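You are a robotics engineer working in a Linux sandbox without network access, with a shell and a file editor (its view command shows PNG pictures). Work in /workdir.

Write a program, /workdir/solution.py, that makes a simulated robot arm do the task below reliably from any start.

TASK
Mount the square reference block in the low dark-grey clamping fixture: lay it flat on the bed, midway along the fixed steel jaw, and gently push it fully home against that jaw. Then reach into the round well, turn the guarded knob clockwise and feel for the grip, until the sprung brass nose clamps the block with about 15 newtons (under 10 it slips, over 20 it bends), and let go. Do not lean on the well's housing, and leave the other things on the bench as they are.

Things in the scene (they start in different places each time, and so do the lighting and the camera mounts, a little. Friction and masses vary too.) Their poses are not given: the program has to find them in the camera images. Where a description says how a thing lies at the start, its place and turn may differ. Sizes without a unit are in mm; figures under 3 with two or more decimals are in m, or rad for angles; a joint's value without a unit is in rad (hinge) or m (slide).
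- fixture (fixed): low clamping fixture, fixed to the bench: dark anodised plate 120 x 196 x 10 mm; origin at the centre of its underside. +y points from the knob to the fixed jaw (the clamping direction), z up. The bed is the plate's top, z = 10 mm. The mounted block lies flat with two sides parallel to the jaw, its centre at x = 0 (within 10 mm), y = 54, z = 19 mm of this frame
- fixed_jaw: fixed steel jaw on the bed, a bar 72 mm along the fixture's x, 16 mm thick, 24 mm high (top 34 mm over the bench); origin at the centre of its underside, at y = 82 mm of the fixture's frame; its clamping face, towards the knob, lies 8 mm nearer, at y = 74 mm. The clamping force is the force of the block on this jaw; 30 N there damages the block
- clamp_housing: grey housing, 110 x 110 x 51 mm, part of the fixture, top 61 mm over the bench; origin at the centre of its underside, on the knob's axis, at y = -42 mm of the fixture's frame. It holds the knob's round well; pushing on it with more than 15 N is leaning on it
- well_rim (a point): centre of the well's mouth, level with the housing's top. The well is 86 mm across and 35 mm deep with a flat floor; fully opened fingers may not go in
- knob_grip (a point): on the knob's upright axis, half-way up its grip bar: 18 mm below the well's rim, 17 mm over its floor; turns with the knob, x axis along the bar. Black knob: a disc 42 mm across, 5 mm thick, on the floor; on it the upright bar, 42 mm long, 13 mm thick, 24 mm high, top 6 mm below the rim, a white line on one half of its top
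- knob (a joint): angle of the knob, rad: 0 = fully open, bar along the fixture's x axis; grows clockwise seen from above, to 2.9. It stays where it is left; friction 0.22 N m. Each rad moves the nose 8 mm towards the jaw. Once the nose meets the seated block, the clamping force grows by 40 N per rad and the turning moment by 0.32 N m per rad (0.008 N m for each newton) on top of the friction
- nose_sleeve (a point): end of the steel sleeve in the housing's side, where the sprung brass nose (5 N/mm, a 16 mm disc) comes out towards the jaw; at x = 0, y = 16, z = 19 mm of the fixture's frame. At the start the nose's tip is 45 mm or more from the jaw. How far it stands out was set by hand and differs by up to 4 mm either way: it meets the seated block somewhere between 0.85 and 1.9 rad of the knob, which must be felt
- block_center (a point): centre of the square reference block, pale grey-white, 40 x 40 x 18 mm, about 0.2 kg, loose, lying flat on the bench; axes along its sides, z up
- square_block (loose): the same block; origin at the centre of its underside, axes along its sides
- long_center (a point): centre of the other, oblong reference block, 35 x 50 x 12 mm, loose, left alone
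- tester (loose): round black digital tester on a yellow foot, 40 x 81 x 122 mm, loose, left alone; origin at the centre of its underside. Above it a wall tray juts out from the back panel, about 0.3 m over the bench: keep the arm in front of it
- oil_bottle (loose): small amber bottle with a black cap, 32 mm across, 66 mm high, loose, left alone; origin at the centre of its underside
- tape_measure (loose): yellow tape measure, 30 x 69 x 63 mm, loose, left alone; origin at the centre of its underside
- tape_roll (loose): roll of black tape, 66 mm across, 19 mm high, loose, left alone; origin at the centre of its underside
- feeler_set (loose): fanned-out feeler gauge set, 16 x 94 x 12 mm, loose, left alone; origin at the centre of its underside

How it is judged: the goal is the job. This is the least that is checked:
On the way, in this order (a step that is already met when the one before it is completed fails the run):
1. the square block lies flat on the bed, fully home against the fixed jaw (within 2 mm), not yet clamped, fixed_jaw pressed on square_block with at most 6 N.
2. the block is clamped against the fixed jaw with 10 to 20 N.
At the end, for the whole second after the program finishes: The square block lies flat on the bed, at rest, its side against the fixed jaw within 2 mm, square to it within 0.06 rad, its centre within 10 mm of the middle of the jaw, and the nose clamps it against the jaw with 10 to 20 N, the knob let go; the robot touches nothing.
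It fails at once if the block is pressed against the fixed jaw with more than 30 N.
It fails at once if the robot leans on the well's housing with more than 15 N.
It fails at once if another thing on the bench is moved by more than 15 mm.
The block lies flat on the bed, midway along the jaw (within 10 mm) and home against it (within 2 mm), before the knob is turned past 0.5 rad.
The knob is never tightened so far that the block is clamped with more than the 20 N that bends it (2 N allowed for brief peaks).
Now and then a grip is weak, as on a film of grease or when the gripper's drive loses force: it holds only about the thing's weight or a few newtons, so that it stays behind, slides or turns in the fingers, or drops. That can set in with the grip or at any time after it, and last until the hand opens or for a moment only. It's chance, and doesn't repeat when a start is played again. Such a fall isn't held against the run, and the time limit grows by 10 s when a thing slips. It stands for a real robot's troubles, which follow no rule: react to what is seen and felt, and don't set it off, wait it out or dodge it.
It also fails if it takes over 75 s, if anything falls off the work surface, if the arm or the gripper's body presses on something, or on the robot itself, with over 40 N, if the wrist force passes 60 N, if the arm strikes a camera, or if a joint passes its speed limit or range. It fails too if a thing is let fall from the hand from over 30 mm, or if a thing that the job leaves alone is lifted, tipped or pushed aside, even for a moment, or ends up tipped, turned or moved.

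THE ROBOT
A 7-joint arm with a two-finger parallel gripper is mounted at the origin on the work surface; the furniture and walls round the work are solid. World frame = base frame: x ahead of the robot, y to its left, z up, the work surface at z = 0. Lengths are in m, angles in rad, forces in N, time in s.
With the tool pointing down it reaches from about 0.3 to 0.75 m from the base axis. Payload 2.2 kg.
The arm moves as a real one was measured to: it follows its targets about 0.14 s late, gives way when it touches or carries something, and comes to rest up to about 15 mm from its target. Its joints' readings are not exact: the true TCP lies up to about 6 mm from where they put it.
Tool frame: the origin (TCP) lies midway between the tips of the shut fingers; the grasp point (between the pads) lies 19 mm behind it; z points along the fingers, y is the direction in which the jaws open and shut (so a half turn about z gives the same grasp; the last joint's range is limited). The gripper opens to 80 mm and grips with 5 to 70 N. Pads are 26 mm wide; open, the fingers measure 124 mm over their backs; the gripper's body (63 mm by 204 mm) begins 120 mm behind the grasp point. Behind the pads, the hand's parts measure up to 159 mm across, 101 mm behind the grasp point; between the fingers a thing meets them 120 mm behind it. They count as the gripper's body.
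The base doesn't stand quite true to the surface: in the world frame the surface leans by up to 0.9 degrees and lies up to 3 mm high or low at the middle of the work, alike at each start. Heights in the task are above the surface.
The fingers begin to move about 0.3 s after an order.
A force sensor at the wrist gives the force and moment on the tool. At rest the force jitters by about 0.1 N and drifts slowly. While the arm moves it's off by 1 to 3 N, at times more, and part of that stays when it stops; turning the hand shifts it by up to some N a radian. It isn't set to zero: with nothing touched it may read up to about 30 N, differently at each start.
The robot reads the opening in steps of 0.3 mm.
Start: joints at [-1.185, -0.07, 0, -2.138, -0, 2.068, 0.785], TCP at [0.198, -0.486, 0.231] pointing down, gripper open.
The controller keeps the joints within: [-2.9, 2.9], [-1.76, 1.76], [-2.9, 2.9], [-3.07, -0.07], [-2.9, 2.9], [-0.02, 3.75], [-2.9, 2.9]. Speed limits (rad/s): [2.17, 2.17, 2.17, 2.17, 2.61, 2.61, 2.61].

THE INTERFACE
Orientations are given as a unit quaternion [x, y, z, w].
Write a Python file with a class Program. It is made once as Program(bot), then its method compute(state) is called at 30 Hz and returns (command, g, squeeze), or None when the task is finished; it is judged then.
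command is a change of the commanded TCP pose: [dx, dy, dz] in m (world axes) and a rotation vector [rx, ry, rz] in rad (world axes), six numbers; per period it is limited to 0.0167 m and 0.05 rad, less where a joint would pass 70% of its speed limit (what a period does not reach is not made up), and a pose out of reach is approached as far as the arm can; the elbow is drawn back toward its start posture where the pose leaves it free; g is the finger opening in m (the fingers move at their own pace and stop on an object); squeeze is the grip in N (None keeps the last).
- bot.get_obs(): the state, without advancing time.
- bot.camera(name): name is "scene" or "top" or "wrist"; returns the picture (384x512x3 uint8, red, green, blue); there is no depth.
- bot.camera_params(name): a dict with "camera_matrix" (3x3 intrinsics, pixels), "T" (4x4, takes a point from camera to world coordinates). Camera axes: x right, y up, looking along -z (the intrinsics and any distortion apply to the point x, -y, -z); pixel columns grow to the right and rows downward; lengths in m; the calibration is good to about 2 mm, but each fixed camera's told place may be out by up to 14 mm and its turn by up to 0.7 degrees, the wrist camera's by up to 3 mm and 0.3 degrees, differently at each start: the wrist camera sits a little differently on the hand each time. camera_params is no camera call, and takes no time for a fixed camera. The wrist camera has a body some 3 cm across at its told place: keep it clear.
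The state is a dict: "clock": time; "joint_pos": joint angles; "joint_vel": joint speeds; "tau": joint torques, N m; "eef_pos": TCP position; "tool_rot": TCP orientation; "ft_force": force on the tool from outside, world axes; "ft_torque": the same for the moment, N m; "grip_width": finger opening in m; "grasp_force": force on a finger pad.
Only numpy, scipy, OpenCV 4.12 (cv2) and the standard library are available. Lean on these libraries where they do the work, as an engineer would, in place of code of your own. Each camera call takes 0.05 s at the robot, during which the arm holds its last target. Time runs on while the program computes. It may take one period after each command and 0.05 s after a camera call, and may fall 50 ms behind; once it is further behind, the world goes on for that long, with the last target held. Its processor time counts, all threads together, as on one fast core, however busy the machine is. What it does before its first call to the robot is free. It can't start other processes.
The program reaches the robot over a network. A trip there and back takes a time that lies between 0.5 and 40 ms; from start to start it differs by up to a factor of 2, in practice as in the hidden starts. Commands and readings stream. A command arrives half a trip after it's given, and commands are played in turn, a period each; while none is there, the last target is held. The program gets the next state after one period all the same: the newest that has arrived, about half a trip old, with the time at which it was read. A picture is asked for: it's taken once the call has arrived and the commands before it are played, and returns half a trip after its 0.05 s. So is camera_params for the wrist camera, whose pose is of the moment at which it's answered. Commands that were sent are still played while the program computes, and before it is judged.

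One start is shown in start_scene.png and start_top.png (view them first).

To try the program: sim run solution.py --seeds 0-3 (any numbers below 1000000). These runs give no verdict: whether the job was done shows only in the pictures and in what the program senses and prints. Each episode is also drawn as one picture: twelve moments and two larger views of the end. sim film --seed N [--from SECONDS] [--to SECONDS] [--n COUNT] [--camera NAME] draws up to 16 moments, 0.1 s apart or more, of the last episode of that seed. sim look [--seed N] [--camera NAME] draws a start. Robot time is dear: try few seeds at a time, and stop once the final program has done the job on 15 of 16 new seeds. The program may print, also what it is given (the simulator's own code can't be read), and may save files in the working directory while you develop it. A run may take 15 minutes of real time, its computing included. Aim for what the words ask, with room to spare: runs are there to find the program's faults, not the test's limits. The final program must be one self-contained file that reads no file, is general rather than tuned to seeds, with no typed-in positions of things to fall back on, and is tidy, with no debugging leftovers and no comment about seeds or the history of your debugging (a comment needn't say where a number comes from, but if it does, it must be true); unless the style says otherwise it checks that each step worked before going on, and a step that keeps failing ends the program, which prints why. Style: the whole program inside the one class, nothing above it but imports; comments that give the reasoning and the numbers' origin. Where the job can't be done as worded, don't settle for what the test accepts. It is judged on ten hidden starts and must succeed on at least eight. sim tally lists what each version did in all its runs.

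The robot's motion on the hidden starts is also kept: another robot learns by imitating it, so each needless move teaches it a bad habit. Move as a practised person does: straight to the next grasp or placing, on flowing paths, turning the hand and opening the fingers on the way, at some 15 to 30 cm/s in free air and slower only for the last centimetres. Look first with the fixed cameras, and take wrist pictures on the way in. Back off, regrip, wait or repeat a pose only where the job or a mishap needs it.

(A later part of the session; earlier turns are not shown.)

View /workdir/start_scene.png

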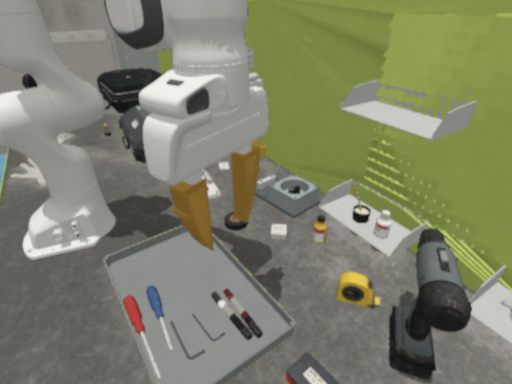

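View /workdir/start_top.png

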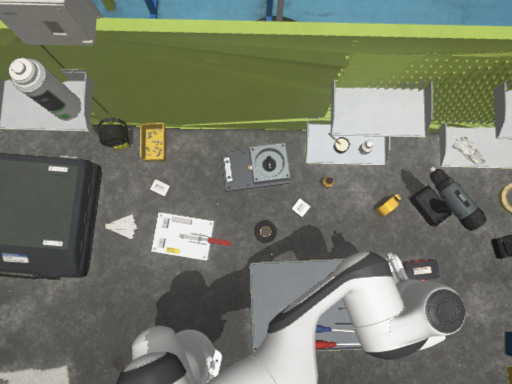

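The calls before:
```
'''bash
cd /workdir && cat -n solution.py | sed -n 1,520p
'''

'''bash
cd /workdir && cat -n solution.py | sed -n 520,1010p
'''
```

```text
     1	from collections import deque
     2	from types import SimpleNamespace
     3	
     4	import cv2
     5	import numpy as np
     6	from scipy.optimize import least_squares
     7	from scipy.spatial.transform import Rotation
     8	
     9	
    10	class Program:
    11	    """Mounts the square block in the fixture and clamps it by feel.
    12	
    13	    The job is a generator (`run`) that is advanced once a period. It sets goals; `servo` turns
    14	    them into commands. A pose is (x, y, z, roll, pitch, yaw) in the world. The hand's frame is the
    15	    tool frame turned over about x, so that z points up the fingers and all angles but yaw are
    16	    zero when the tool points down. Units are m, rad, N and s.
    17	    """
    18	
    19	    class Failure(Exception):
    20	        """A step cannot be done; the message says why."""
    21	
    22	    class Slip(Exception):
    23	        """The block is no longer held."""
    24	
    25	    # The things, from the task's description. The fixture's frame is used as given there.
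    26	    BLOCK_SIDE, BLOCK_HEIGHT = 0.040, 0.018
    27	    BED_Z, JAW_TOP, HOUSING_TOP, BAR_TOP = 0.010, 0.034, 0.061, 0.055
    28	    SEAT_Y, JAW_Y, KNOB_Y = 0.054, 0.082, -0.042
    29	    BAR_THICKNESS, PAD_WIDTH = 0.013, 0.026
    30	    NEWTON_PER_RAD, MOMENT_PER_RAD = 40.0, 0.32
    31	    CLAMP_FORCE = 15.0
    32	
    33	    # Built-in furniture that the hand must keep out of, as boxes (low corner, high corner). The
    34	    # back panel was found by touch; the rest was estimated from the fixed cameras' pictures.
    35	    FURNITURE = np.array([
    36	        [[0.688, -9, -9], [9, 9, 9]],            # back panel
    37	        [[0.568, 0.21, 0.33], [9, 9, 9]],        # left wall tray, and what stands in it
    38	        [[0.568, -9, 0.33], [9, -0.345, 9]],     # upper right wall tray
    39	        [[0.565, -9, -9], [9, -0.32, 0.125]],    # lower right wall tray, with its bottles
    40	        [[-9, 0.285, -9], [0.56, 9, 0.125]],     # tool case
    41	        [[0.33, -9, -9], [9, -0.61, 0.22]],      # drill
    42	    ])
    43	    # Jaw and housing, in the fixture's frame.
    44	    FIXTURE_PARTS = np.array([[[-0.036, 0.074, -9], [0.036, 0.090, JAW_TOP]],
    45	                              [[-0.055, -0.097, -9], [0.055, 0.013, HOUSING_TOP]]])
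    46	    MARGIN = 0.008          # kept from the furniture: the TCP's reading may be 6 mm out
    47	
    48	    # The part of the bench that is searched (centre, half sizes), and the plan views' cell.
    49	    WORK_AREA = (0.47, -0.11), (0.21, 0.47)
    50	    CELL = BLOCK_SIDE / 12
    51	
    52	    # Motion.
    53	    SPEED, TURN_RATE = 0.27, 1.15   # cruise; the rate leaves the servo room under 0.05 rad a period
    54	    TRAVEL_Z = 0.088                # fingertips and block clear the 66 mm bottle by about 20 mm
    55	    LOOK_Z = 0.105                  # from here the wrist camera sees the block past the fingertips
    56	    PICK_OPENING, PICK_SQUEEZE = 0.056, 30.0
    57	    KNOB_OPENING, KNOB_SQUEEZE = 0.028, 40.0    # 0.34 N m over a 26 mm pad takes 13 N
    58	    FINGER_DELAY = 0.3
    59	    PAD_GIVE = 0.0023               # the pads are soft: a gripped thing reads this much thinner
    60	
    61	    # The arm: link table (a, d, alpha) and a spring, damper and friction model fitted to its
    62	    # logged free motion. Springs and dampers act at the joints and at the flange.
    63	    LINKS = [(0, 0.333, 0), (0, 0, -np.pi / 2), (0, 0.316, np.pi / 2), (0.0825, 0, np.pi / 2),
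    64	             (-0.0825, 0.384, -np.pi / 2), (0, 0, np.pi / 2), (0.088, 0, np.pi / 2)]
    65	    WRIST_TO_FLANGE, WRIST_TO_TCP = 0.107, 0.3123
    66	    JOINT_SPRING, FLANGE_SPRING = np.diag([47, 18, 79, 19, 38, 24, 10.]), np.repeat([330, 12.7], 3)
    67	    JOINT_DAMPER, FLANGE_DAMPER = np.diag([8, 3.7, 5, 3.6, 4.1, 2.6, 1.3]), np.repeat([38, 1.55], 3)
    68	    JOINT_FRICTION = np.array([0.68, 1.07, 0.69, 0.75, 0.88, 0.34, 0.35])
    69	    LAG = 0.11                      # by which the servoed arm trails its path
    70	    PERIOD = 1 / 30
    71	    TURN_OVER = Rotation.from_quat([1, 0, 0, 0])
    72	
    73	    def __init__(self, bot):
    74	        self.bot = bot
    75	        self.job = self.run()
    76	        self.opening, self.squeeze = 0.080, self.PICK_SQUEEZE
    77	        self.state = self.pose = None       # the newest readings, and the hand's pose in them
    78	        self.wrist_matrix = None            # the wrist camera's intrinsics ...
    79	        self.camera_mount = None            # ... and its pose on the hand
    80	
    81	        self.fixture = self.block = None    # their poses, as well as they are known
    82	        self.clutter = None                 # points of other things near the block
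    83	        self.held = None                    # the block's pose in the hand
    84	        self.knob_start = None              # the knob's angle before it is touched
    85	        self.knob_zero_yaw = None           # the hand's yaw, on the bar, at a knob angle of zero
    86	        self.top_error_known = self.fixture_seen_close = self.carrying = self.dropped = False
    87	
    88	        self.time, self.clock = 0.0, None   # path time, and the robot's clock when it was updated
    89	        self.goal = None                    # where the path ends
    90	        self.strokes = []                   # (step, start, duration): overlapping parts of the path
    91	        self.command = None                 # position and rotation commanded so far
    92	        self.bias = np.zeros(6)             # the servo's integral
    93	        self.integrate = np.ones(6)         # which axes the integral works on
    94	        self.slide = np.zeros(7)            # the way each joint is sliding, -1 to 1
    95	        self.soft = np.zeros((3, 3))        # projects onto the directions that yield to force
    96	        self.wanted_force = np.zeros(3)     # the sensor's reading to settle at in those directions
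    97	        self.rest_force = None              # its reading with the block held and touching nothing
    98	        self.free_moments = []              # (yaw, moment) read in free air
    99	        self.recent = deque(maxlen=15)      # the last states, for averaging the force sensor
   100	
   101	        # Sizes are those of the bright faces and dark marks as measured in wrist pictures.
   102	        self.block_outline = self.rectangle(0.0397, 0.0397, self.BLOCK_HEIGHT, 10, drop=self.BLOCK_HEIGHT)
   103	        outline = self.rectangle(0.0397, 0.0397, self.BLOCK_HEIGHT, 19, drop=self.BLOCK_HEIGHT)
   104	        self.held_outline = outline[np.abs(outline[:, 0, 0]) > self.PAD_WIDTH / 2]     # clear of the pads
   105	        self.fixture_outline = np.concatenate([
   106	            self.rectangle(0.0712, 0.0152, self.JAW_TOP, 12, self.JAW_Y, self.JAW_TOP - self.BED_Z),
   107	            self.rectangle(0.104, 0.104, self.HOUSING_TOP, 12, self.KNOB_Y),
   108	            self.dark_disc([0, self.KNOB_Y, self.HOUSING_TOP], 0.043, 32)])
   109	        # The jaw's two screws and the foot of the knob, which are dark in any light.
   110	        self.fixture_marks = np.concatenate([
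   111	            self.dark_disc([-0.024, self.JAW_Y, self.JAW_TOP], 0.0047, 12),
   112	            self.dark_disc([0.024, self.JAW_Y, self.JAW_TOP], 0.0047, 12),
   113	            self.dark_disc([0, self.KNOB_Y, self.HOUSING_TOP - 0.035], 0.0206, 56)[2:26]])
   114	
   115	    def compute(self, state):
   116	        self.observe(state)
   117	        try:
   118	            next(self.job)
   119	        except StopIteration:
   120	            return None
   121	        except self.Failure as why:
   122	            print(f"Stopped: {why}.")
   123	            return None
   124	        return self.servo(), self.opening, self.squeeze
   125	
   126	    # ------------------------------------------------------------------ the job
   127	
   128	    def run(self):
   129	        self.survey()
   130	        yield
   131	        for _ in range(4):
   132	            try:
   133	                yield from self.pick()
   134	                yield from self.place()
   135	                if (yield from self.is_seated()):
   136	                    break
   137	                print("The block is not seated: taking it again.")
   138	            except self.Slip as why:
   139	                print(f"Slip: {why}.")
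   140	                yield from self.find_dropped_block()
   141	        else:
   142	            raise self.Failure("the block was not seated in four tries")
   143	        yield from self.enter_well()
   144	        yield from self.tighten()
   145	        yield from self.leave_well()
   146	
   147	    def survey(self):
   148	        """Finds fixture and block in the top camera, and the wrist camera's place on the hand."""
   149	        top = self.fixed_view("top")
   150	        self.calibrate_wrist_camera()
   151	        self.fixture = self.find_fixture(top)
   152	        self.block = self.find_block(top, *self.WORK_AREA, [0.0], 0.001)
   153	        if self.block is None:
   154	            raise self.Failure("the top camera shows no square block")
   155	        self.clutter = self.find_clutter(top)
   156	
   157	    def pick(self):
   158	        """Goes to the block, corrects by a wrist picture on the way down, and grips it."""
   159	        yaw = self.choose_grasp_yaw()
   160	        hover = self.grasp_pose(yaw)
   161	        hover[2] = max(self.LOOK_Z, hover[2] + 0.07)
   162	        hover = self.stand_back(hover)
   163	        yield from self.wait(self.travel(hover) - 0.45)
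   164	        self.move(z=hover[2] - 0.033, duration=1.0)
   165	        yield from self.wait(0.4)
   166	
   167	        view = self.wrist_view()
   168	        # A block that has fallen may have come to rest on the edge of something.
   169	        block = self.find_block(view, self.block[:2], (0.05, 0.05), [self.block[2]],
   170	                                0.002 if self.top_error_known else 0.004, 0.1 if self.dropped else 0.005)
   171	        if block is None:
   172	            raise self.Slip("the block is not where it was expected")
   173	        if not self.top_error_known:
   174	            # The top camera's error is nearly the same all over the bench.
   175	            self.fixture[:2] += (block - self.block)[:2]
   176	            self.clutter += (block - self.block)[:2]
   177	            self.top_error_known = True
   178	        # The block is square: call that side its front which the hand's x axis points to.
   179	        quarter_turns = np.round((yaw - block[5]) / (np.pi / 2))
   180	        self.block = block = self.compose(block, [0, 0, 0, 0, 0, quarter_turns * np.pi / 2])
   181	        grasp = self.grasp_pose(yaw + self.wrap(block[5] - yaw, 2 * np.pi))
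   182	        self.opening = self.PICK_OPENING
   183	        duration = self.descend(grasp, 1.1)
   184	        # The fingers are told early, so that they start to close as the hand arrives.
   185	        if (yield from self.wait(duration - 0.12, lambda: self.bumped(4.0))):
   186	            self.halt()
   187	            self.move(z=self.goal[2] + 0.002, duration=0.3)
   188	            if self.pose[2] > block[2] + self.BLOCK_HEIGHT - 0.006:
   189	                raise self.Slip("a finger came down on something")
   190	
   191	        if not (yield from self.grip(self.BLOCK_SIDE, self.PICK_SQUEEZE, self.PICK_OPENING)):
   192	            raise self.Slip("the fingers have no hold on the block")
   193	        self.carrying = True
   194	        # Gripping squares the block to the pads and centres it; its pitch stays as it lay.
   195	        self.held = self.relative(self.pose, block)
   196	        self.held[[1, 3, 5]] = 0.0
   197	
   198	    def place(self):
   199	        """Carries the block over, lowers it between jaw and nose, pushes it home and lets go."""
   200	        gap = 0.003     # the nose leaves 5 mm or more beside the block: pass about midway
   201	        self.move(z=self.TRAVEL_Z, duration=0.8)
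   202	        yield from self.wait(0.3)
   203	        hover = self.placing_pose(gap, self.HOUSING_TOP)
   204	        hover[2] = self.TRAVEL_Z
   205	        yield from self.wait(self.travel(self.stand_back(hover)) - 0.35)
   206	        self.move(z=self.TRAVEL_Z - 0.03, duration=1.0)
   207	        yield from self.wait(0.35)
   208	        self.look_at_fixture()
   209	        yield from self.lower_block(gap)
   210	        yield from self.push_home()
   211	
   212	        self.carrying = False
   213	        self.block = self.compose(self.pose, self.held)
   214	        self.opening = self.PICK_OPENING - 0.004
   215	        self.wanted_force = self.rest_force
   216	        yield from self.wait(1.0, lambda: self.state["grip_width"] > self.BLOCK_SIDE + 0.004)
   217	        self.stiffen()
   218	
   219	    def lower_block(self, gap):
   220	        """Brings the block down on the bed; if it catches on the way, sidesteps and goes on."""
   221	        for _ in range(4):
   222	            # Aimed just past the bed, to touch it slowly at the end of the stroke.
   223	            duration = self.descend(self.placing_pose(gap, self.BED_Z - 0.001), 1.5)
   224	            caught = yield from self.wait(duration, lambda: self.bumped(3.0))
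   225	            self.rest_force = self.steady_force()
   226	            height = self.block_in_fixture()[2]
   227	            # The nose's top is 17 mm over the bed, and 7 mm below the jaw's.
   228	            if not caught or height < self.BED_Z + 0.011:
   229	                return
   230	            on_jaw = height > self.JAW_TOP - 0.0035
   231	            print(f"The block caught on the {'jaw' if on_jaw else 'nose'}.")
   232	            gap += 0.002 if on_jaw else -0.0015
   233	            self.halt()
   234	            yield from self.wait(self.move(self.placing_pose(gap, height + 0.004), least=0.5))
   235	        raise self.Failure("the block does not go in between jaw and nose")
   236	
   237	    def push_home(self):
   238	        """Feels for the bed, then slides the block on it until the jaw stops it."""
   239	        up, to_jaw = self.rotation(self.fixture).apply([[0, 0, 1], [0, 1, 0]])
   240	        self.soften([up], self.rest_force + 3.0 * up)
   241	        if not (yield from self.wait(2.5, lambda: (self.force(3) - self.rest_force) @ up > 1.5)):
   242	            raise self.Failure("the bed was not felt under the block")
   243	
   244	        # 4.5 N beats the bed's friction under the block's own weight, and stays under 6 N.
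   245	        self.soften([up, to_jaw], self.rest_force + 2.0 * up - 4.5 * to_jaw)
   246	
   247	        def stopped():
   248	            advance = (self.recent[-1]["eef_pos"] - self.recent[-5]["eef_pos"]) @ to_jaw
   249	            pressing = (self.rest_force - self.force(4)) @ to_jaw > 3.2
   250	            return pressing and advance < 0.0003 and self.block_in_fixture()[1] > self.SEAT_Y - 0.002
< truncated lines 251-279 >
...OPENING
   280	        yield from self.wait(self.FINGER_DELAY)
   281	        if self.pose[2] < self.TRAVEL_Z - 0.01:
   282	            yield from self.wait(self.move(z=self.TRAVEL_Z) - 0.3)
   283	        self.opening = 0.080
   284	        yield from self.wait(self.travel(self.stand_back(np.r_[lost_at, self.LOOK_Z, self.goal[3:]])) + self.LAG)
   285	        floor = self.fixture[2] if self.fixture_seen_close else 0.0
   286	        levels = floor + np.array([0.0, self.BED_Z, self.JAW_TOP, self.HOUSING_TOP])
   287	        block = self.find_block(self.wrist_view(), lost_at, (0.14, 0.14), levels, 0.008, 0.15)
   288	        yield
   289	        if block is None:
   290	            # Draw back far enough for the top camera to see the spot past the hand.
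   291	            aside = np.r_[0.33, lost_at[1] + (0.3 if lost_at[1] < -0.15 else -0.3), 0.13, 0, 0, self.goal[5]]
   292	            yield from self.wait(self.travel(aside) + self.LAG)
   293	            block = self.find_block(self.fixed_view("top"), *self.WORK_AREA, levels[:1], 0.001)
   294	            yield
   295	        if block is None:
   296	            raise self.Failure("the block cannot be found lying flat after it slipped")
   297	        self.block = block
   298	
   299	    def enter_well(self):
   300	        """Turns the hand to the knob's bar on the way over, and goes down astride it."""
   301	        bar_yaw = self.fixture[5] - self.knob_start
   302	        knob = self.compose(self.fixture, [0, self.KNOB_Y, self.BAR_TOP - 0.016, 0, 0, 0])[:3]
   303	        # Of the two ways to take the bar, use the one that leaves the last joint more room over
   304	        # the whole turn, which may end at 1.9 rad plus the tightening.
   305	        sweep = np.linspace(0.0, 2.3 - self.knob_start, 12)
   306	        yaw = min((bar_yaw, bar_yaw + np.pi),
   307	                  key=lambda yaw: np.abs(self.last_joint(knob, yaw - sweep)).max())
   308	        # Near the back panel the hand leans sideways by a fixed angle, so that the end of its body
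   309	        # that swings past the panel clears it and the pads still do not work on the bar.
   310	        turn = np.tile(np.r_[knob, 0, 0, yaw], (len(sweep), 1))
   311	        turn[:, 5] -= sweep
   312	        down = turn[0] + self.lean(turn, [-np.sin(yaw - np.pi / 2), 0.0])
   313	
   314	        yield from self.wait(0.2)
   315	        self.opening = self.KNOB_OPENING
   316	        hover = down.copy()
   317	        hover[2] = self.goal[2]
   318	        yield from self.wait(self.travel(hover) - 0.3)
   319	        if (yield from self.wait(self.move(down, least=1.0) - 0.12, lambda: self.bumped(5.0))):
   320	            self.halt()
   321	            if self.pose[2] > down[2] + 0.006:
   322	                yield from self.wait(self.move(hover))
   323	                raise self.Failure("the fingers met something on the way into the well")
   324	        self.knob_zero_yaw = yaw + self.knob_start
   325	
   326	    def tighten(self):
   327	        """Turns the knob until the nose clamps; takes a fresh hold if the grip gives way."""
   328	        feel = []       # (knob angle, moment), kept over regrips
   329	        # The sensor's offset varies as a sine of the hand's yaw, by as much as the moment to be
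   330	        # felt. The turns made on the way here have traced that sine.
   331	        readings = np.array(self.free_moments)
   332	        offset = np.linalg.lstsq(self.harmonics(readings[:, 0]), readings[:, 1:], rcond=None)[0]
   333	        self.integrate[:3] = 0.0    # the knob now decides where the hand is
   334	        for _ in range(4):
   335	            if not (yield from self.grip(self.BAR_THICKNESS, self.KNOB_SQUEEZE, self.KNOB_OPENING)):
   336	                break
   337	            if (yield from self.turn_by_feel(feel, offset)):
   338	                return
   339	            print("The grip on the knob gave way: taking a fresh hold.")
   340	            yield from self.release(self.KNOB_OPENING - 0.004)
   341	        yield from self.leave_well()
   342	        raise self.Failure("the fingers get no hold on the knob")
   343	
   344	    def turn_by_feel(self, feel, offset):
   345	        """Turns to 15 N past the point where the moment starts to rise. False if the grip failed."""
   346	        # The moment shows about 1 N less than the hand's angle promises; 0.02 rad more makes it up.
   347	        overtravel = self.CLAMP_FORCE / self.NEWTON_PER_RAD + 0.02
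   348	        width = self.state["grip_width"]
   349	        start = self.knob_zero_yaw - self.pose[5]
   350	        rate, arrived = 0.0, 0
   351	        while arrived < 6:
   352	            angle = self.knob_zero_yaw - self.pose[5]
   353	            # A bar that lags behind the hand levers the pads apart.
   354	            lag = (self.state["grip_width"] - width) / self.PAD_WIDTH
   355	            if lag > 0.06 or self.state["grasp_force"] < 0.3 * self.KNOB_SQUEEZE:
   356	                self.move(np.r_[self.goal[:5], self.pose[5] + max(lag, 0.0)], least=0.4)
   357	                return False
   358	            # If the hold is off the knob's axis, the hand goes round with it rather than fight it.
   359	            off = (self.pose - self.goal)[:2]
   360	            self.goal[:2] += 0.2 * (off - np.clip(off, -0.0015, 0.0015))
   361	            # The first 0.1 rad only winds up the wrist.
   362	            if angle > start + 0.1 and lag < 0.025 and not arrived:
   363	                feel.append((angle, self.knob_moment(offset)))
   364	            contact, force = self.find_contact(feel, angle)
   365	            if contact > 2.2:
   366	                yield from self.leave_well()
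   367	                raise self.Failure("the nose did not meet the block")
   368	            left = contact + overtravel - (self.knob_zero_yaw - self.goal[5])
   369	            if arrived or left < 0.003:
   370	                arrived += 1
   371	            else:
   372	                rate = min(rate + 0.06, 0.6, np.sqrt(1.6 * left))
   373	                self.nudge([0, 0, 0, 0, 0, -min(rate * self.PERIOD, left)])
   374	            yield
   375	        if not 8.0 < force < 20.0:      # the moment alone is good to about 2 N
   376	            yield from self.leave_well()
   377	            raise self.Failure(f"the moment shows a clamping force of {force:.0f} N")
   378	        print(f"Contact at {contact:.2f} rad; clamped with {self.NEWTON_PER_RAD * (angle - contact):.1f} N "
   379	              f"by angle, {force:.1f} N by moment.")
   380	        return True
   381	
   382	    def knob_moment(self, offset):
   383	        """The moment against the turn. It is taken about the hand's own axis, which runs through
   384	        both the sensor and the knob, so that sideways forces add nothing to it."""
   385	        moment = self.state["ft_torque"] - self.harmonics(self.pose[5]) @ offset
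   386	        return moment @ self.rotation(self.pose).apply([0, 0, 1])
   387	
   388	    @staticmethod
   389	    def harmonics(yaw):
   390	        return np.stack([np.ones_like(yaw), np.cos(yaw), np.sin(yaw)], axis=-1)
   391	
   392	    def find_contact(self, feel, angle):
   393	        """The angle at which the nose met the block, and the clamping force by the moment's rise.
   394	
   395	        A nearly level line (friction, and what is left of the sensor's offset) with a bend of the
   396	        known steepness is fitted to the moments of the last 1.2 rad. Until there is a bend, the
   397	        best place for it is the present angle.
   398	        """
   399	        a, moment = np.array([f for f in feel if f[0] > angle - 1.2]).reshape(-1, 2).T
   400	        if len(a) < 10 or angle < 0.8:
   401	            return angle, 0.0
   402	        bends = np.arange(max(0.7, a[0] + 0.15), a[-1] + 0.01, 0.004)
   403	        if not len(bends):
   404	            return angle, 0.0
   405	        rise = self.MOMENT_PER_RAD * np.maximum(a[:, None] - bends, 0.0)
   406	        # The extra row holds the line's slope near zero.
   407	        line = np.vstack([np.c_[np.ones(len(a)), a - a[-1]], [0.0, 1.5]])
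   408	        rest = np.vstack([moment[:, None] - rise, np.zeros(len(bends))])
   409	        lines, misfit, _, _ = np.linalg.lstsq(line, rest, rcond=None)
   410	        best = misfit.argmin()
   411	        excess = np.mean(moment[-3:]) - lines[0, best]
   412	        return bends[best], excess * self.NEWTON_PER_RAD / self.MOMENT_PER_RAD
   413	
   414	    def leave_well(self):
   415	        yield from self.release(self.KNOB_OPENING - 0.004)
   416	        self.integrate[:] = 1.0
   417	        yield from self.wait(self.move(z=self.fixture[2] + self.HOUSING_TOP + 0.035, least=0.8) + self.LAG)
   418	
   419	    # ------------------------------------------------------------------ fingers
   420	
   421	    def grip(self, width, squeeze, opening):
   422	        """Closes on a thing of the given width, again if the grip is weak; says if it holds."""
   423	        def holding():
   424	            last = list(self.recent)[-3:]
   425	            return all(abs(s["grip_width"] + self.PAD_GIVE - width) < 0.0025 and s["grasp_force"] > 0.6 * squeeze
   426	                       for s in last)
   427	
   428	        for _ in range(3):
   429	            self.opening, self.squeeze = 0.0, squeeze
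   430	            if (yield from self.wait(self.FINGER_DELAY + 0.8, holding)):
   431	                return True
   432	            if self.state["grip_width"] < width - 0.006:
   433	                break
   434	            print("The grip is weak: closing again.")
   435	            yield from self.release(opening)
   436	        return False
   437	
   438	    def release(self, opening):
   439	        self.opening = opening
   440	        yield from self.wait(1.0, lambda: self.state["grip_width"] > opening - 0.005)
   441	
   442	    # ------------------------------------------------------------------ where to put the hand
   443	
   444	    def grasp_pose(self, yaw):
   445	        """Fingertips 4 mm over the ground, leaning away from the back panel only if they must."""
   446	        pose = np.r_[self.block[:2], self.block[2] + 0.004, 0, 0, yaw]
   447	        above = pose + [0, 0, 0.05, 0, 0, 0]
   448	        pose += self.lean(np.array([pose, above]), [-np.sin(yaw), -np.cos(yaw)])
   449	        # Leaning dips a corner of the fingertips.
   450	        pose[2] += abs(pose[3]) * self.BLOCK_SIDE / 2 + abs(pose[4]) * self.PAD_WIDTH / 2
   451	        return pose
   452	
   453	    def choose_grasp_yaw(self):
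   454	        """Of the block's four sides, the grasp with room for the hand and the least turning."""
   455	        seat = self.compose(self.fixture, [0, self.SEAT_Y, self.BED_Z, 0, 0, np.pi / 2])
   456	
   457	        def cost(yaw):
   458	            pose = self.grasp_pose(yaw)
   459	            fingers = self.hull(pose[None], self.finger_points(self.PICK_OPENING))[0]
   460	            room = self.box_distance(self.into(self.fixture, fingers), self.FIXTURE_PARTS).min()
   461	            if len(self.clutter):
   462	                room = min(room, np.linalg.norm(self.clutter[:, None] - fingers[:, :2], axis=2).min())
   463	            room = min(room, self.clearance(pose[None]) + 0.008)
   464	            # In seconds: both legs' times, with charges for turning, leaning and lack of room.
   465	            legs = np.array([pose - self.goal, seat - pose])
   466	            time = sum(self.cruise_time(leg) + 0.3 * abs(leg[5]) for leg in legs)
   467	            return time + 15 * np.hypot(pose[3], pose[4]) + 400 * max(0.0, 0.016 - room)
   468	
   469	        yaws = self.wrap(self.block[5], np.pi / 2) + np.pi / 2 * np.arange(-1, 3)
   470	        return min((y for y in yaws if abs(self.last_joint(self.block, y)) < 2.7), key=cost)
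   471	
   472	    def placing_pose(self, gap, height):
   473	        """The hand's pose for the block's underside at `height`, `gap` short of the jaw.
   474	
   475	        The fingers are at the block's free sides and the camera is over the jaw. If the back
   476	        panel forces a lean, the block's low edge is at `height` and it settles when let go.
   477	        """
   478	        seat = self.compose(self.fixture, [0, self.SEAT_Y - gap, height, 0, 0, np.pi / 2])
   479	        to_hand = self.relative(self.held, np.zeros(6))
   480	        upright = self.compose(seat, to_hand)
   481	        seat += self.lean(upright[None], [-1.0, 0.0])
   482	        seat[2] += abs(self.relative(self.fixture, seat)[3]) * self.BLOCK_SIDE / 2
   483	        return self.compose(seat, to_hand)
   484	
   485	    def block_in_fixture(self):
   486	        return self.relative(self.fixture, self.compose(self.pose, self.held))
   487	
   488	    def last_joint(self, position, yaw):
   489	        """The last joint's angle with the tool down at that place and the elbow upright."""
   490	        return np.arctan2(position[1], position[0]) + np.pi / 4 - yaw
   491	
   492	    def finger_points(self, opening):
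   493	        """Corners of the opened fingers, which thicken by 0.55 mm a mm from their tips."""
   494	        return np.array([[x, side * (opening / 2 + 0.55 * z), z]
   495	                         for x in (-0.013, 0.013) for side in (-1, 1) for z in (0.0, 0.02, 0.04, 0.055)])
   496	
   497	    def hand_points(self):
   498	        """Points on the hand's outside: fingers, body, camera and the wrist above them."""
   499	        body = [[x, side * y, z] for x, y in ((-0.03, 0.09), (-0.012, 0.102), (0.012, 0.102), (0.03, 0.09))
   500	                for side in (-1, 1) for z in (0.139, 0.205)]
   501	        camera = [[0.081, -0.009 + y, z] for y in (-0.012, 0.012) for z in (0.17, 0.2)]
   502	        wrist = [[0.05 * np.cos(a), 0.05 * np.sin(a), z] for a in np.arange(8) * np.pi / 4 for z in (0.25, 0.39)]
   503	        bulge = [[x, -0.088, 0.25] for x in (-0.025, 0.025)]
   504	        return np.vstack([self.finger_points(self.BLOCK_SIDE + 0.004), body, camera, wrist, bulge])
   505	
   506	    def hull(self, poses, points):
   507	        return poses[:, None, :3] + points @ Rotation.from_euler("xyz", poses[:, 3:]).as_matrix().transpose(0, 2, 1)
   508	
   509	    @staticmethod
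   510	    def box_distance(points, boxes):
   511	        points = points.reshape(-1, 1, 3)
   512	        return np.maximum(boxes[:, 0] - points, points - boxes[:, 1]).max(axis=2)
   513	
   514	    def clearance(self, poses):
   515	        return self.box_distance(self.hull(poses, self.hand_points()), self.FURNITURE).min()
   516	
   517	    def lean(self, poses, direction):
   518	        """The least lean along `direction` (roll, pitch) that clears the furniture at all poses."""
   519	        unit = np.r_[0, 0, 0, direction, 0] / np.linalg.norm(direction)
   520	        leans = [angle * unit for angle in np.arange(0.0, 0.19, 0.015)]
```

```text
   520	        leans = [angle * unit for angle in np.arange(0.0, 0.19, 0.015)]
   521	        gains = []
   522	        for lean in leans:
   523	            gains.append(self.clearance(poses + lean))
   524	            if gains[-1] >= self.MARGIN:
   525	                return lean
   526	            if len(gains) > 1 and gains[-1] < gains[-2] + 0.0005:
   527	                return leans[len(gains) - 2]
   528	        return leans[-1]
   529	
   530	    def stand_back(self, pose):
   531	        """The pose, drawn towards the robot if it is too near the furniture."""
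   532	        for back in np.arange(0.0, 0.06, 0.005):
   533	            moved = pose - [back, 0, 0, 0, 0, 0]
   534	            if self.clearance(moved[None]) >= self.MARGIN - 0.002:
   535	                return moved
   536	        return pose
   537	
   538	    # ------------------------------------------------------------------ paths
   539	
   540	    @staticmethod
   541	    def progress(t, duration):
   542	        """The share of a stroke done at time t: steady speed between two smooth ramps."""
   543	        ramp = min(0.6, duration / 2)
   544	
   545	        def run_up(t):
   546	            u = min(max(t / ramp, 0.0), 1.0)
   547	            return ramp * (u ** 3 - u ** 4 / 2) + max(t - ramp, 0.0)
   548	
   549	        return (run_up(t) - run_up(t - duration + ramp)) / (duration - ramp)
   550	
   551	    def path(self, t):
   552	        """The planned pose at time t. Strokes add up, so overlapping ones round the corners."""
   553	        pose = self.goal.copy()
   554	        for step, start, duration in self.strokes:
   555	            pose -= step * (1.0 - self.progress(t - start, duration))
   556	        return pose
   557	
   558	    def motion(self, t):
   559	        """The path's pose, velocity and linear acceleration at time t."""
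   560	        h = self.PERIOD
   561	        before, now, after = (self.path(t + dt) for dt in (-h, 0.0, h))
   562	        return now, self.difference(after, before) / (2 * h), (after - 2 * now + before)[:3] / h ** 2
   563	
   564	    def cruise_time(self, step):
   565	        return max(np.linalg.norm(step[:3]) / self.SPEED, abs(step[5]) / self.TURN_RATE)
   566	
   567	    def move(self, pose=None, z=None, duration=None, least=0.5):
   568	        """Adds a stroke to a pose, or to a height; returns how long it takes."""
   569	        if pose is None:
   570	            pose = np.r_[self.goal[:2], z, self.goal[3:]]
   571	        step = pose - self.goal
   572	        if duration is None:
   573	            cruise = self.cruise_time(step)
   574	            duration = max(least, cruise + 0.6 if cruise > 0.6 else 2 * np.sqrt(0.6 * cruise))
   575	        self.strokes.append((step, self.time, duration))
   576	        self.goal = np.array(pose, float)
   577	        return duration
   578	
   579	    def travel(self, pose):
   580	        """Like `move`, but draws and leans the hand back from the furniture as far as need be."""
   581	        start_yaw = self.goal[5]
   582	        duration = self.move(pose)
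   583	        times = self.time + np.linspace(0.0, duration, 25)
   584	        poses = np.array([self.path(t) for t in times])
   585	        enough = min(self.MARGIN, self.clearance(poses[[0, -1]])) - 0.002
   586	        best, best_room = [], self.clearance(poses)
   587	        ramp = min(0.7, duration / 2)
   588	        yaw = (2 * start_yaw + pose[5]) / 3
   589	        for depth in np.arange(0.008, 0.06, 0.008):
   590	            bow = depth * np.array([-1, 0, 0, -3 * np.sin(yaw), -3 * np.cos(yaw), 0])
   591	            for back in (duration - ramp, ramp):
   592	                if best_room >= enough:
   593	                    break
   594	                strokes = [(bow, self.time, ramp), (-bow, self.time + duration - back, back)]
   595	                shape = [self.progress(t - strokes[0][1], ramp) - self.progress(t - strokes[1][1], back) for t in times]
   596	                room = self.clearance(poses + np.outer(shape, bow))
   597	                if room > best_room + 0.001:
   598	                    best, best_room = strokes, room
   599	        self.strokes += best
   600	        return duration
   601	
   602	    def descend(self, pose, duration):
   603	        """Goes down to a pose, with the sideways part done early; returns how long it takes."""
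   604	        sideways = self.move(np.r_[pose[:2], self.goal[2], pose[3:]], least=0.5)
   605	        return self.move(pose, duration=max(duration, sideways + 0.5))
   606	
   607	    def nudge(self, step):
   608	        """Adds one period's worth of motion to the path."""
   609	        self.move(self.goal + step, duration=4 * self.PERIOD)
   610	
   611	    def halt(self):
   612	        """Ends the path where the hand is, as on touching something."""
   613	        self.goal, self.strokes = self.pose.copy(), []
   614	
   615	    def brake(self):
   616	        """Ends the path as soon as a smooth stop allows."""
   617	        duration = 0.7
   618	        here = self.path(self.time)
   619	        speed = (self.path(self.time + 0.01) - here) / 0.01
   620	        # The second half of a stroke, which is at its top speed now.
   621	        self.goal = here + speed * duration / 4
   622	        self.strokes = [(speed * duration / 2, self.time - duration / 2, duration)]
   623	
   624	    def soften(self, directions, force):
   625	        """Lets the hand move along the directions until the sensor reads that force."""
   626	        self.soft = sum(np.outer(d, d) for d in directions)
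   627	        self.wanted_force = force
   628	
   629	    def stiffen(self):
   630	        self.soft = np.zeros((3, 3))
   631	
   632	    def wait(self, duration, until=lambda: False):
   633	        """Lets time pass, watching over a carried block; says whether `until` came true."""
   634	        end = self.time + duration
   635	        while self.time < end:
   636	            if self.carrying and self.state["grip_width"] < self.BLOCK_SIDE - 0.006:
   637	                raise self.Slip("the block left the fingers")
   638	            if until():
   639	                return True
   640	            yield
   641	        return False
   642	
   643	    # ------------------------------------------------------------------ servo
   644	
   645	    def observe(self, state):
   646	        self.state = state
   647	        self.recent.append(state)
   648	        # Paths run on through a camera call, but not through a longer pause.
   649	        if self.clock is not None:
   650	            self.time += min(state["clock"] - self.clock, 0.13)
   651	        self.clock = state["clock"]
   652	        self.pose = self.hand_pose(state)
   653	        if self.pose[2] > self.HOUSING_TOP + 0.008:
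   654	            self.free_moments.append(np.r_[self.pose[5], state["ft_torque"]])
   655	        if self.goal is None:
   656	            self.goal = self.pose.copy()
   657	            self.command = self.pose[:3].copy(), self.rotation(self.pose)
   658	        self.strokes = [s for s in self.strokes if self.time < s[1] + s[2] + 2 * self.LAG]
   659	
   660	    def hand_pose(self, state):
   661	        pose = np.r_[state["eef_pos"], (Rotation.from_quat(state["tool_rot"]) * self.TURN_OVER).as_euler("xyz")]
   662	        if self.goal is not None:
   663	            near = self.path(self.time)[5]
   664	            pose[5] = near + self.wrap(pose[5] - near, 2 * np.pi)
   665	        return pose
   666	
   667	    def force(self, count):
   668	        return np.mean([s["ft_force"] for s in list(self.recent)[-count:]], axis=0)
   669	
   670	    def steady_force(self):
   671	        """The reading of the half second before now. The sensor's offset wanders, so forces are
   672	        always taken against a fresh one."""
   673	        return np.median([s["ft_force"] for s in list(self.recent)[:-2]], axis=0)
   674	
   675	    def bumped(self, newtons):
   676	        """Whether something has just begun to push the hand upwards."""
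   677	        return self.force(2)[2] - self.steady_force()[2] > newtons
   678	
   679	    def jacobians(self):
   680	        """Of the TCP and of the flange."""
   681	        frame, axes, origins = np.eye(4), [], []
   682	        for (a, d, alpha), q in zip(self.LINKS, self.state["joint_pos"]):
   683	            ca, sa, c, s = np.cos(alpha), np.sin(alpha), np.cos(q), np.sin(q)
   684	            frame = frame @ [[c, -s, 0, a], [s * ca, c * ca, -sa, -d * sa], [s * sa, c * sa, ca, d * ca], [0, 0, 0, 1]]
   685	            axes.append(frame[:3, 2])
   686	            origins.append(frame[:3, 3])
   687	        return [np.c_[np.cross(axes, origins[-1] + length * axes[-1] - np.array(origins)), axes].T
   688	                for length in (self.WRIST_TO_TCP, self.WRIST_TO_FLANGE)]
   689	
   690	    def servo(self):
   691	        """The command that makes the arm follow the path.
   692	
   693	        The arm hangs on soft springs, so friction alone leaves it several mm off. The command
   694	        leads the path by the stretch that friction, damping and inertia will take, and feedback
   695	        removes the rest. The gains were tuned on the fitted model of the arm.
   696	        """
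   697	        tcp, flange = self.jacobians()
   698	        inverse = np.linalg.pinv(tcp)
   699	        joint_speed = self.state["joint_vel"]
   700	        now, velocity, acceleration = self.motion(self.time)
   701	        due, due_velocity, _ = self.motion(self.time - self.LAG)
   702	        error = self.difference(due, self.pose)
   703	        speed_error = due_velocity - tcp @ joint_speed
   704	
   705	        # In the soft directions the path goes along with the hand, and the force moves the
   706	        # command: 4 mm/s a newton on an arm of about 0.5 N/mm settles in half a second.
   707	        given = np.r_[self.soft @ error[:3], 0, 0, 0]
   708	        creep = np.r_[0.004 * self.soft @ (self.force(2) - self.wanted_force), 0, 0, 0]
   709	        self.goal -= given
   710	        now, error = now - given, error - given
   711	        self.bias += given + self.PERIOD * (creep + 3.2 * self.integrate * error)
   712	
   713	        elbow_drift = joint_speed - inverse @ tcp @ joint_speed
   714	        sliding = np.tanh((inverse @ (velocity + creep + 4.5 * error) + elbow_drift) / 0.02)
   715	        self.slide += 0.5 * (sliding - self.slide)
   716	        spring = self.JOINT_SPRING + flange.T * self.FLANGE_SPRING @ flange
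   717	        damper = self.JOINT_DAMPER + flange.T * self.FLANGE_DAMPER @ flange
   718	        load = 0.78 * self.JOINT_FRICTION * self.slide + 0.9 * damper @ inverse @ velocity
   719	        lead = tcp @ np.linalg.solve(spring, load) + self.bias + error + 0.075 * speed_error
   720	        lead[:3] += 0.01 * acceleration
   721	
   722	        # Stay inside the limits per period; what is cut off is sent in the next one.
   723	        position, rotation = self.command
   724	        shift = now[:3] + lead[:3] - position
   725	        turn = (Rotation.from_rotvec(lead[3:]) * self.rotation(now) * rotation.inv()).as_rotvec()
   726	        shift *= 0.016 / max(np.linalg.norm(shift), 0.016)
   727	        turn *= 0.049 / max(np.linalg.norm(turn), 0.049)
   728	        self.command = position + shift, Rotation.from_rotvec(turn) * rotation
   729	        return np.r_[shift, turn]
   730	
   731	    # ------------------------------------------------------------------ poses
   732	
   733	    @staticmethod
   734	    def wrap(angle, period):
   735	        return (angle + period / 2) % period - period / 2
   736	
   737	    @staticmethod
   738	    def rotation(pose):
   739	        return Rotation.from_euler("xyz", pose[3:])
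   740	
   741	    def compose(self, frame, pose):
   742	        """A pose given in `frame`, in the world."""
   743	        turn = self.rotation(frame)
   744	        return np.r_[frame[:3] + turn.apply(pose[:3]), (turn * self.rotation(pose)).as_euler("xyz")]
   745	
   746	    def relative(self, frame, pose):
   747	        """A pose given in the world, in `frame`."""
   748	        return np.r_[self.into(frame, pose[:3]), (self.rotation(frame).inv() * self.rotation(pose)).as_euler("xyz")]
   749	
   750	    def into(self, frame, points):
   751	        return self.rotation(frame).inv().apply(points - frame[:3])
   752	
   753	    def difference(self, a, b):
   754	        """The shift and the rotation vector that take pose b to pose a."""
   755	        return np.r_[a[:3] - b[:3], (self.rotation(a) * self.rotation(b).inv()).as_rotvec()]
   756	
   757	    # ------------------------------------------------------------------ pictures
   758	
   759	    def make_view(self, picture, matrix, position, axes):
   760	        """A picture with its camera. The weakest colour channel shows white and grey things bright."""
   761	        red, green, blue = cv2.split(picture.astype(np.float32))
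   762	        pale = cv2.min(cv2.min(red, green), blue)
   763	        # The fingers are orange; edges that they hide are left out of a fit.
   764	        orange = cv2.dilate(((red > 1.6 * blue + 12) & (red > green)).astype(np.uint8), np.ones((5, 5)))
   765	        return SimpleNamespace(picture=picture, pale=pale, log=np.log((red + green + blue) / 3 + 15), orange=orange,
   766	                               position=position, axes=axes, matrix=matrix, projection=matrix @ (axes * [1, -1, -1]).T)
   767	
   768	    def fixed_view(self, name):
   769	        camera = self.bot.camera_params(name)
   770	        return self.make_view(self.bot.camera(name), camera["camera_matrix"], camera["T"][:3, 3], camera["T"][:3, :3])
   771	
   772	    def wrist_view(self):
   773	        """A wrist picture, placed by the hand's pose at the moment it was taken."""
   774	        before = self.pose
   775	        clock = self.clock
   776	        picture = self.bot.camera("wrist")
   777	        self.observe(self.bot.get_obs())
   778	        # The picture is exposed about 0.045 s before the state that follows it is read.
   779	        share = np.clip(1.0 - 0.045 / max(self.clock - clock, 0.045), 0.0, 1.0)
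   780	        hand = before + share * (self.pose - before)
   781	        camera = self.compose(hand, self.camera_mount)
   782	        view = self.make_view(picture, self.wrist_matrix, camera[:3], self.rotation(camera).as_matrix())
   783	        view.hand = hand
   784	        return view
   785	
   786	    def calibrate_wrist_camera(self):
   787	        """Corrects the camera's told mount by where it sees the fingertips; the arm is at rest."""
   788	        camera = self.bot.camera_params("wrist")
   789	        told = np.r_[camera["T"][:3, 3], Rotation.from_matrix(camera["T"][:3, :3]).as_euler("xyz")]
   790	        view = self.make_view(self.bot.camera("wrist"), camera["camera_matrix"], told[:3], camera["T"][:3, :3])
   791	        view.orange[:] = 0
   792	        outline = []
   793	        for side in (-1, 1):
   794	            y, x = side * self.state["grip_width"] / 2, self.PAD_WIDTH / 2
   795	            # The tip, the pad's far edge and the finger's sloping back; the bright side is outside.
   796	            outline += [self.line([x, y, 0], [-x, y, 0], [0, side, 0], 12),
   797	                        self.line([-x, y, 0], [-x, y, 0.025], [1, 0, 0], 8),
   798	                        self.line([x, y, 0], [x, y + side * 0.55 * 0.025, 0.025], [0, -side, 0.55], 12)]
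   799	        hand, share = self.fit(view, np.concatenate(outline), self.pose, [0.003] * 3 + [0.002] * 3, 0.005)
   800	        if share < 0.5:
   801	            raise self.Failure("the wrist camera does not show the fingertips")
   802	        self.wrist_matrix = camera["camera_matrix"]
   803	        self.camera_mount = self.relative(hand, told)
   804	
   805	    @staticmethod
   806	    def project(view, points):
   807	        image = (points - view.position) @ view.projection.T
   808	        return image[..., :2] / image[..., 2:]
   809	
   810	    @staticmethod
   811	    def sample(image, pixels):
   812	        """The image at the pixels, an array of (column, row) with two or more leading axes."""
   813	        flat = pixels.reshape(len(pixels), -1, 2).astype(np.float32)
   814	        values = cv2.remap(image, flat, None, cv2.INTER_LINEAR, borderMode=cv2.BORDER_REPLICATE)
   815	        return values.reshape(pixels.shape[:-1] + image.shape[2:])
   816	
   817	    def plan_view(self, view, image, centre, reach, turn=0.0):
   818	        """The image as seen from straight above, in a level square about `centre`, and the matrix
   819	        that takes (column, row, 1) to the world."""
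   820	        half = int(reach / self.CELL)
   821	        axes = self.CELL * Rotation.from_euler("z", turn).as_matrix()[:, :2]
   822	        to_world = np.c_[axes, centre - axes @ [half, half]]
   823	        to_picture = view.projection @ (to_world - np.outer(view.position, [0, 0, 1]))
   824	        return cv2.warpPerspective(image, to_picture, (2 * half + 1,) * 2, borderMode=cv2.BORDER_REPLICATE,
   825	                                   flags=cv2.INTER_LINEAR | cv2.WARP_INVERSE_MAP), to_world
   826	
   827	    @staticmethod
   828	    def peaks(score, to_world, centre, reach, count):
   829	        """The highest local maxima of a plan view within `reach` of `centre`: (point, score)."""
   830	        rows, columns = np.nonzero((score == cv2.dilate(score, np.ones((7, 7)))) & (score > 0.12))
   831	        points = np.c_[columns, rows, np.ones(len(rows))] @ to_world.T
   832	        inside = (np.abs(points[:, :2] - centre) <= reach).all(axis=1)
   833	        return sorted(zip(points[inside], score[rows, columns][inside]), key=lambda peak: -peak[1])[:count]
   834	
   835	    @staticmethod
   836	    def outline_score(sides):
   837	        """From the contrast along four parts (first axis); the weakest counts twice as much as the mean.
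   838	
   839	        Contrast is the log of a ratio of brightness, so that it is the same in shadow.
   840	        """
   841	        sides = np.minimum(sides, 0.7)
   842	        return (2 * sides.min(axis=0) + sides.mean(axis=0)) / 3
   843	
   844	    # ------------------------------------------------------------------ outlines
   845	
   846	    @staticmethod
   847	    def outline(points, dark_side, tangent, drop=0.0):
   848	        """Points on a thing's edges, each with the way to the edge's dark side, the way along the
   849	        edge, and the way to the foot of the side face below it."""
   850	        return np.stack(np.broadcast_arrays(points, dark_side, tangent, [0.0, 0.0, -drop]), axis=1)
   851	
   852	    def line(self, start, end, dark_side, count, drop=0.0):
   853	        tangent = np.subtract(end, start)
   854	        points = np.linspace(start, end, count + 2)[1:-1]
   855	        return self.outline(points, dark_side, tangent / np.linalg.norm(tangent), drop)
   856	
   857	    def rectangle(self, width, length, z, count, centre_y=0.0, drop=0.0):
   858	        """A bright top face, with `count` points on each of its sides: +x, +y, -x, -y."""
   859	        corners = np.array([[1, -1], [1, 1], [-1, 1], [-1, -1], [1, -1]]) * [width / 2, length / 2] + [0, centre_y]
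   860	        outwards = [[1, 0, 0], [0, 1, 0], [-1, 0, 0], [0, -1, 0]]
   861	        return np.concatenate([self.line([*corners[i], z], [*corners[i + 1], z], outwards[i], count, drop)
   862	                               for i in range(4)])
   863	
   864	    def dark_disc(self, centre, radius, count):
   865	        angles = (np.arange(count) + 0.5) * 2 * np.pi / count
   866	        outwards = np.c_[np.cos(angles), np.sin(angles), 0 * angles]
   867	        return self.outline(centre + radius * outwards, -outwards, np.cross([0, 0, 1], outwards))
   868	
   869	    def search(self, view, outline, pose, shifts, turns, depth):
   870	        """The best of an outline's shifted and turned poses, and its score, by the contrast
   871	        `depth` to either side of its edges."""
   872	        turned = pose + np.outer(turns, [0, 0, 0, 0, 0, 1])
   873	        moves = np.array([[dx, dy, 0, 0, 0, 0] for dx in shifts for dy in shifts])
   874	        poses = (moves[:, None] + turned).reshape(-1, 6)
   875	        beside = (self.hull(turned, outline[:, 0] + d * outline[:, 1]) for d in (-depth, depth))
   876	        bright, dark = (self.sample(view.log, self.project(view, p + moves[:, None, None, :3])) for p in beside)
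   877	        score = self.outline_score(np.clip(bright - dark, -0.2, 0.7).reshape(len(poses), 4, -1).mean(axis=2).T)
   878	        return poses[score.argmax()], score.max()
   879	
   880	    def fit(self, view, outline, prior, spread, reach):
   881	        """Fits an outline to the picture's edges within `reach` of it.
   882	
   883	        `spread` is how far the prior may be out, along and about its own axes. Returns the pose,
   884	        and the share of the outline not hidden by the fingers that lies within 1.2 mm of an edge.
   885	        In shadow a side face is as bright as the top, so its foot may stand in for the top's edge.
   886	        """
   887	        points, dark_side, tangent, drop = outline.transpose(1, 0, 2)
   888	        spread, axes = np.array(spread), self.rotation(prior).as_matrix()
   889	
   890	        def pixels(step, offset=0.0):
   891	            shift, turn = (step * spread).reshape(2, 3)
   892	            return self.project(view, prior[:3] + ((points + offset) @ cv2.Rodrigues(turn)[0].T + shift) @ axes.T)
   893	
   894	        scale = view.matrix[0, 0] / np.linalg.norm(prior[:3] + axes @ points.mean(axis=0) - view.position)
   895	        step = np.zeros(6)
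   896	        for stage, radius in enumerate(np.maximum(np.array([1.0, 0.5, 0.0]) * reach * scale, 2.0)):
   897	            at = pixels(step)
   898	            normal = (pixels(step, 0.001 * tangent) - at) @ [[0, 1], [-1, 0]]
   899	            normal /= np.linalg.norm(normal, axis=1, keepdims=True)
   900	            normal *= np.sign(((pixels(step, 0.001 * dark_side) - at) * normal).sum(axis=1, keepdims=True))
   901	            foot = np.maximum(((pixels(step, drop) - at) * normal).sum(axis=1), 0.0)
   902	            edge, visible, found = self.find_edges(view, at, normal, radius, foot)
   903	            if stage == 0 and (found & (foot < 1.5)).sum() >= 6:
   904	                found &= foot < 1.5     # start from the edges that cannot be mistaken
   905	            if found.sum() < 6:
   906	                return prior, 0.0
   907	
   908	            def misses(step):
   909	                top = ((pixels(step) - edge) * normal).sum(axis=1)
   910	                nearer = np.where(np.abs(top + foot) < np.abs(top), top + foot, top)
   911	                # A side face under 2.5 pixels high blurs into one edge, anywhere across it.
   912	                return np.where(foot < 2.5, top + np.clip(-top, 0.0, foot), nearer)[found]
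   913	
   914	            def residuals(step):
   915	                # Cauchy's loss: far misses are edges of shadows or of other things.
   916	                miss, trust = misses(step), max(0.4, radius / 4)
   917	                return np.r_[np.sign(miss) * trust * np.sqrt(np.log1p((miss / trust) ** 2)) / 0.5, step]
   918	
   919	            step = least_squares(residuals, step, method="lm", x_scale=1.0, max_nfev=60, xtol=1e-3, ftol=1e-3).x
   920	        share = (np.abs(misses(step)) < 0.0012 * scale).sum() / max(visible.sum(), 0.6 * len(points))
   921	        return self.compose(prior, step * spread), share
   922	
   923	    def find_edges(self, view, at, normal, radius, foot):
   924	        """Where the brightness falls most along each normal, from -radius to foot + radius pixels.
   925	
   926	        Returns those pixels, which points are in plain view, and which of them have an edge.
   927	        """
   928	        offsets = np.arange(-radius - 1.0, radius + foot.max() + 1.01, 0.25)
   929	        profile = self.sample(view.pale, at[:, None] + offsets[:, None] * normal[:, None])
   930	        offsets = offsets[4:-4]
   931	        fall = (profile[:, :-8] - profile[:, 8:]) * (offsets <= radius + foot[:, None])
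   932	        # Of two edges, the one nearer to where it is expected is the likelier.
   933	        astray = (offsets - np.clip(offsets, 0.0, foot[:, None])) / radius
   934	        rows, best = np.arange(len(at)), (fall * np.exp(-astray ** 2)).argmax(axis=1)
   935	        weight = np.maximum(fall - 0.6 * fall[rows, best, None], 0) * (np.abs(offsets - offsets[best, None]) <= 1.0)
   936	        edge = at + normal * (weight @ offsets / (weight.sum(axis=1) + 1e-9))[:, None]
   937	        visible = ((at > 2) & (at < np.array(view.pale.shape[::-1]) - 3)).all(axis=1)
   938	        visible &= self.sample(view.orange, (at - normal)[None])[0] == 0
   939	        return edge, visible, visible & (fall[rows, best] > 0.1 * profile[rows, best] + 3)
   940	
   941	    # ------------------------------------------------------------------ finding things
   942	
   943	    def find_block(self, view, centre, reach, levels, level_spread, tilt_spread=0.005):
   944	        """The square block's pose, near `centre` and lying at one of the levels, or None.
   945	
   946	        Places where all four sides of a square are brighter inside than outside are tried with the
   947	        block's outline. The oblong block's sides are 2.5 and 5 mm off that outline, so that at
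   948	        most half of it can be fitted to them.
   949	        """
   950	        found = []
   951	        for z in levels:
   952	            for turn in np.arange(10) * np.pi / 20:
   953	                middle = [*centre, z + self.BLOCK_HEIGHT]
   954	                plan, to_world = self.plan_view(view, view.log, middle, max(reach) + 0.04, turn)
   955	                # The block's sides lie 6 cells from its centre.
   956	                sides = []
   957	                for axis, band in enumerate((cv2.blur(plan, (9, 1)), cv2.blur(plan, (1, 9)))):
   958	                    sides += [np.roll(band, 5 * way, axis) - np.roll(band, 7 * way, axis) for way in (-1, 1)]
   959	                for point, score in self.peaks(self.outline_score(np.array(sides)), to_world, centre, reach, 3):
   960	                    found.append((np.r_[point[:2], z, 0, 0, turn], score))
   961	        tried, best, best_merit = [], None, 0.95
   962	        for pose, score in sorted(found, key=lambda f: -f[1]):
   963	            if len(tried) == 5 or best_merit > score + 0.95:
   964	                break
   965	            if all(np.linalg.norm((pose - other)[:3]) > 0.009 for other in tried):
   966	                tried.append(pose)
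   967	                spread = [0.01, 0.01, level_spread, tilt_spread, tilt_spread, 0.2]
   968	                pose, share = self.fit(view, self.block_outline, pose, spread, 0.005)
   969	                # Nothing but the fixture could hold the block high over the bench.
   970	                on_fixture = (np.abs(self.into(self.fixture, pose[:3])[:2]) < [0.07, 0.11]).all()
   971	                if share > 0.6 and share + score > best_merit and (pose[2] < 0.025 or on_fixture):
   972	                    best, best_merit = pose, share + score
   973	        return best
   974	
   975	    def find_fixture(self, view):
   976	        """The fixture's pose: a black knob in a lighter well, with the bright jaw 124 mm from it."""
   977	        centre, reach = self.WORK_AREA
   978	        plan, to_world = self.plan_view(view, view.log, [*centre, 0.045], max(reach))
   979	        radius = self.CELL * np.hypot(*np.mgrid[-16:17, -16:17])
   980	        knob, well = radius <= 0.018, (radius >= 0.027) & (radius <= 0.052)
   981	        darkness = cv2.filter2D(plan, -1, well / well.sum() - knob / knob.sum())
   982	        about_knob = self.rectangle(0.072, 0.016, self.JAW_TOP, 5, self.JAW_Y - self.KNOB_Y)
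   983	        found = [self.search(view, about_knob, np.r_[point[:2], 0, 0, 0, 0], [-0.003, 0.0, 0.003],
   984	                             np.arange(-np.pi, np.pi, 0.04), 0.005)
   985	                 for point, _ in self.peaks(darkness, to_world, centre, reach, 14)]
   986	        for pose, _ in sorted(found, key=lambda f: -f[1])[:5]:
   987	            pose = self.compose(pose, [0, -self.KNOB_Y, 0, 0, 0, 0])
   988	            pose, share = self.fit(view, self.fixture_outline, pose, [0.01, 0.01, 0.001, 0.002, 0.002, 0.1], 0.006)
   989	            if share > 0.55:
   990	                return pose
   991	        raise self.Failure("the top camera does not show the fixture")
   992	
   993	    def find_clutter(self, view):
   994	        """Points around the block that are too colourful, bright or black to be bare bench."""
   995	        plan, to_world = self.plan_view(view, view.picture, self.block[:3] + [0, 0, 0.02], 0.1)
   996	        high, low = plan.max(axis=2).astype(float), plan.min(axis=2).astype(float)
   997	        bench = np.percentile(low, 60)
   998	        rows, columns = np.nonzero((high > 1.5 * low + 20) | (low > 1.7 * bench) | (high < 0.3 * bench))
   999	        points = np.c_[columns, rows, np.ones(len(rows))] @ to_world.T
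  1000	        return points[np.abs(self.into(self.block, points)[:, :2]).max(axis=1) > 0.028, :2]
  1001	
  1002	    def look_at_fixture(self):
  1003	        """Measures the fixture, the knob's angle and the block's place in the hand.
  1004	
  1005	        Block and jaw are in the same picture, so the camera's errors cancel between them.
  1006	        """
  1007	        view = self.wrist_view()
  1008	        if not self.fixture_seen_close:
  1009	            self.fixture, _ = self.search(view, self.fixture_marks, self.fixture, np.arange(-9, 10) * 0.0015,
  1010	                                          [-0.02, 0.0, 0.02], 0.002)
```

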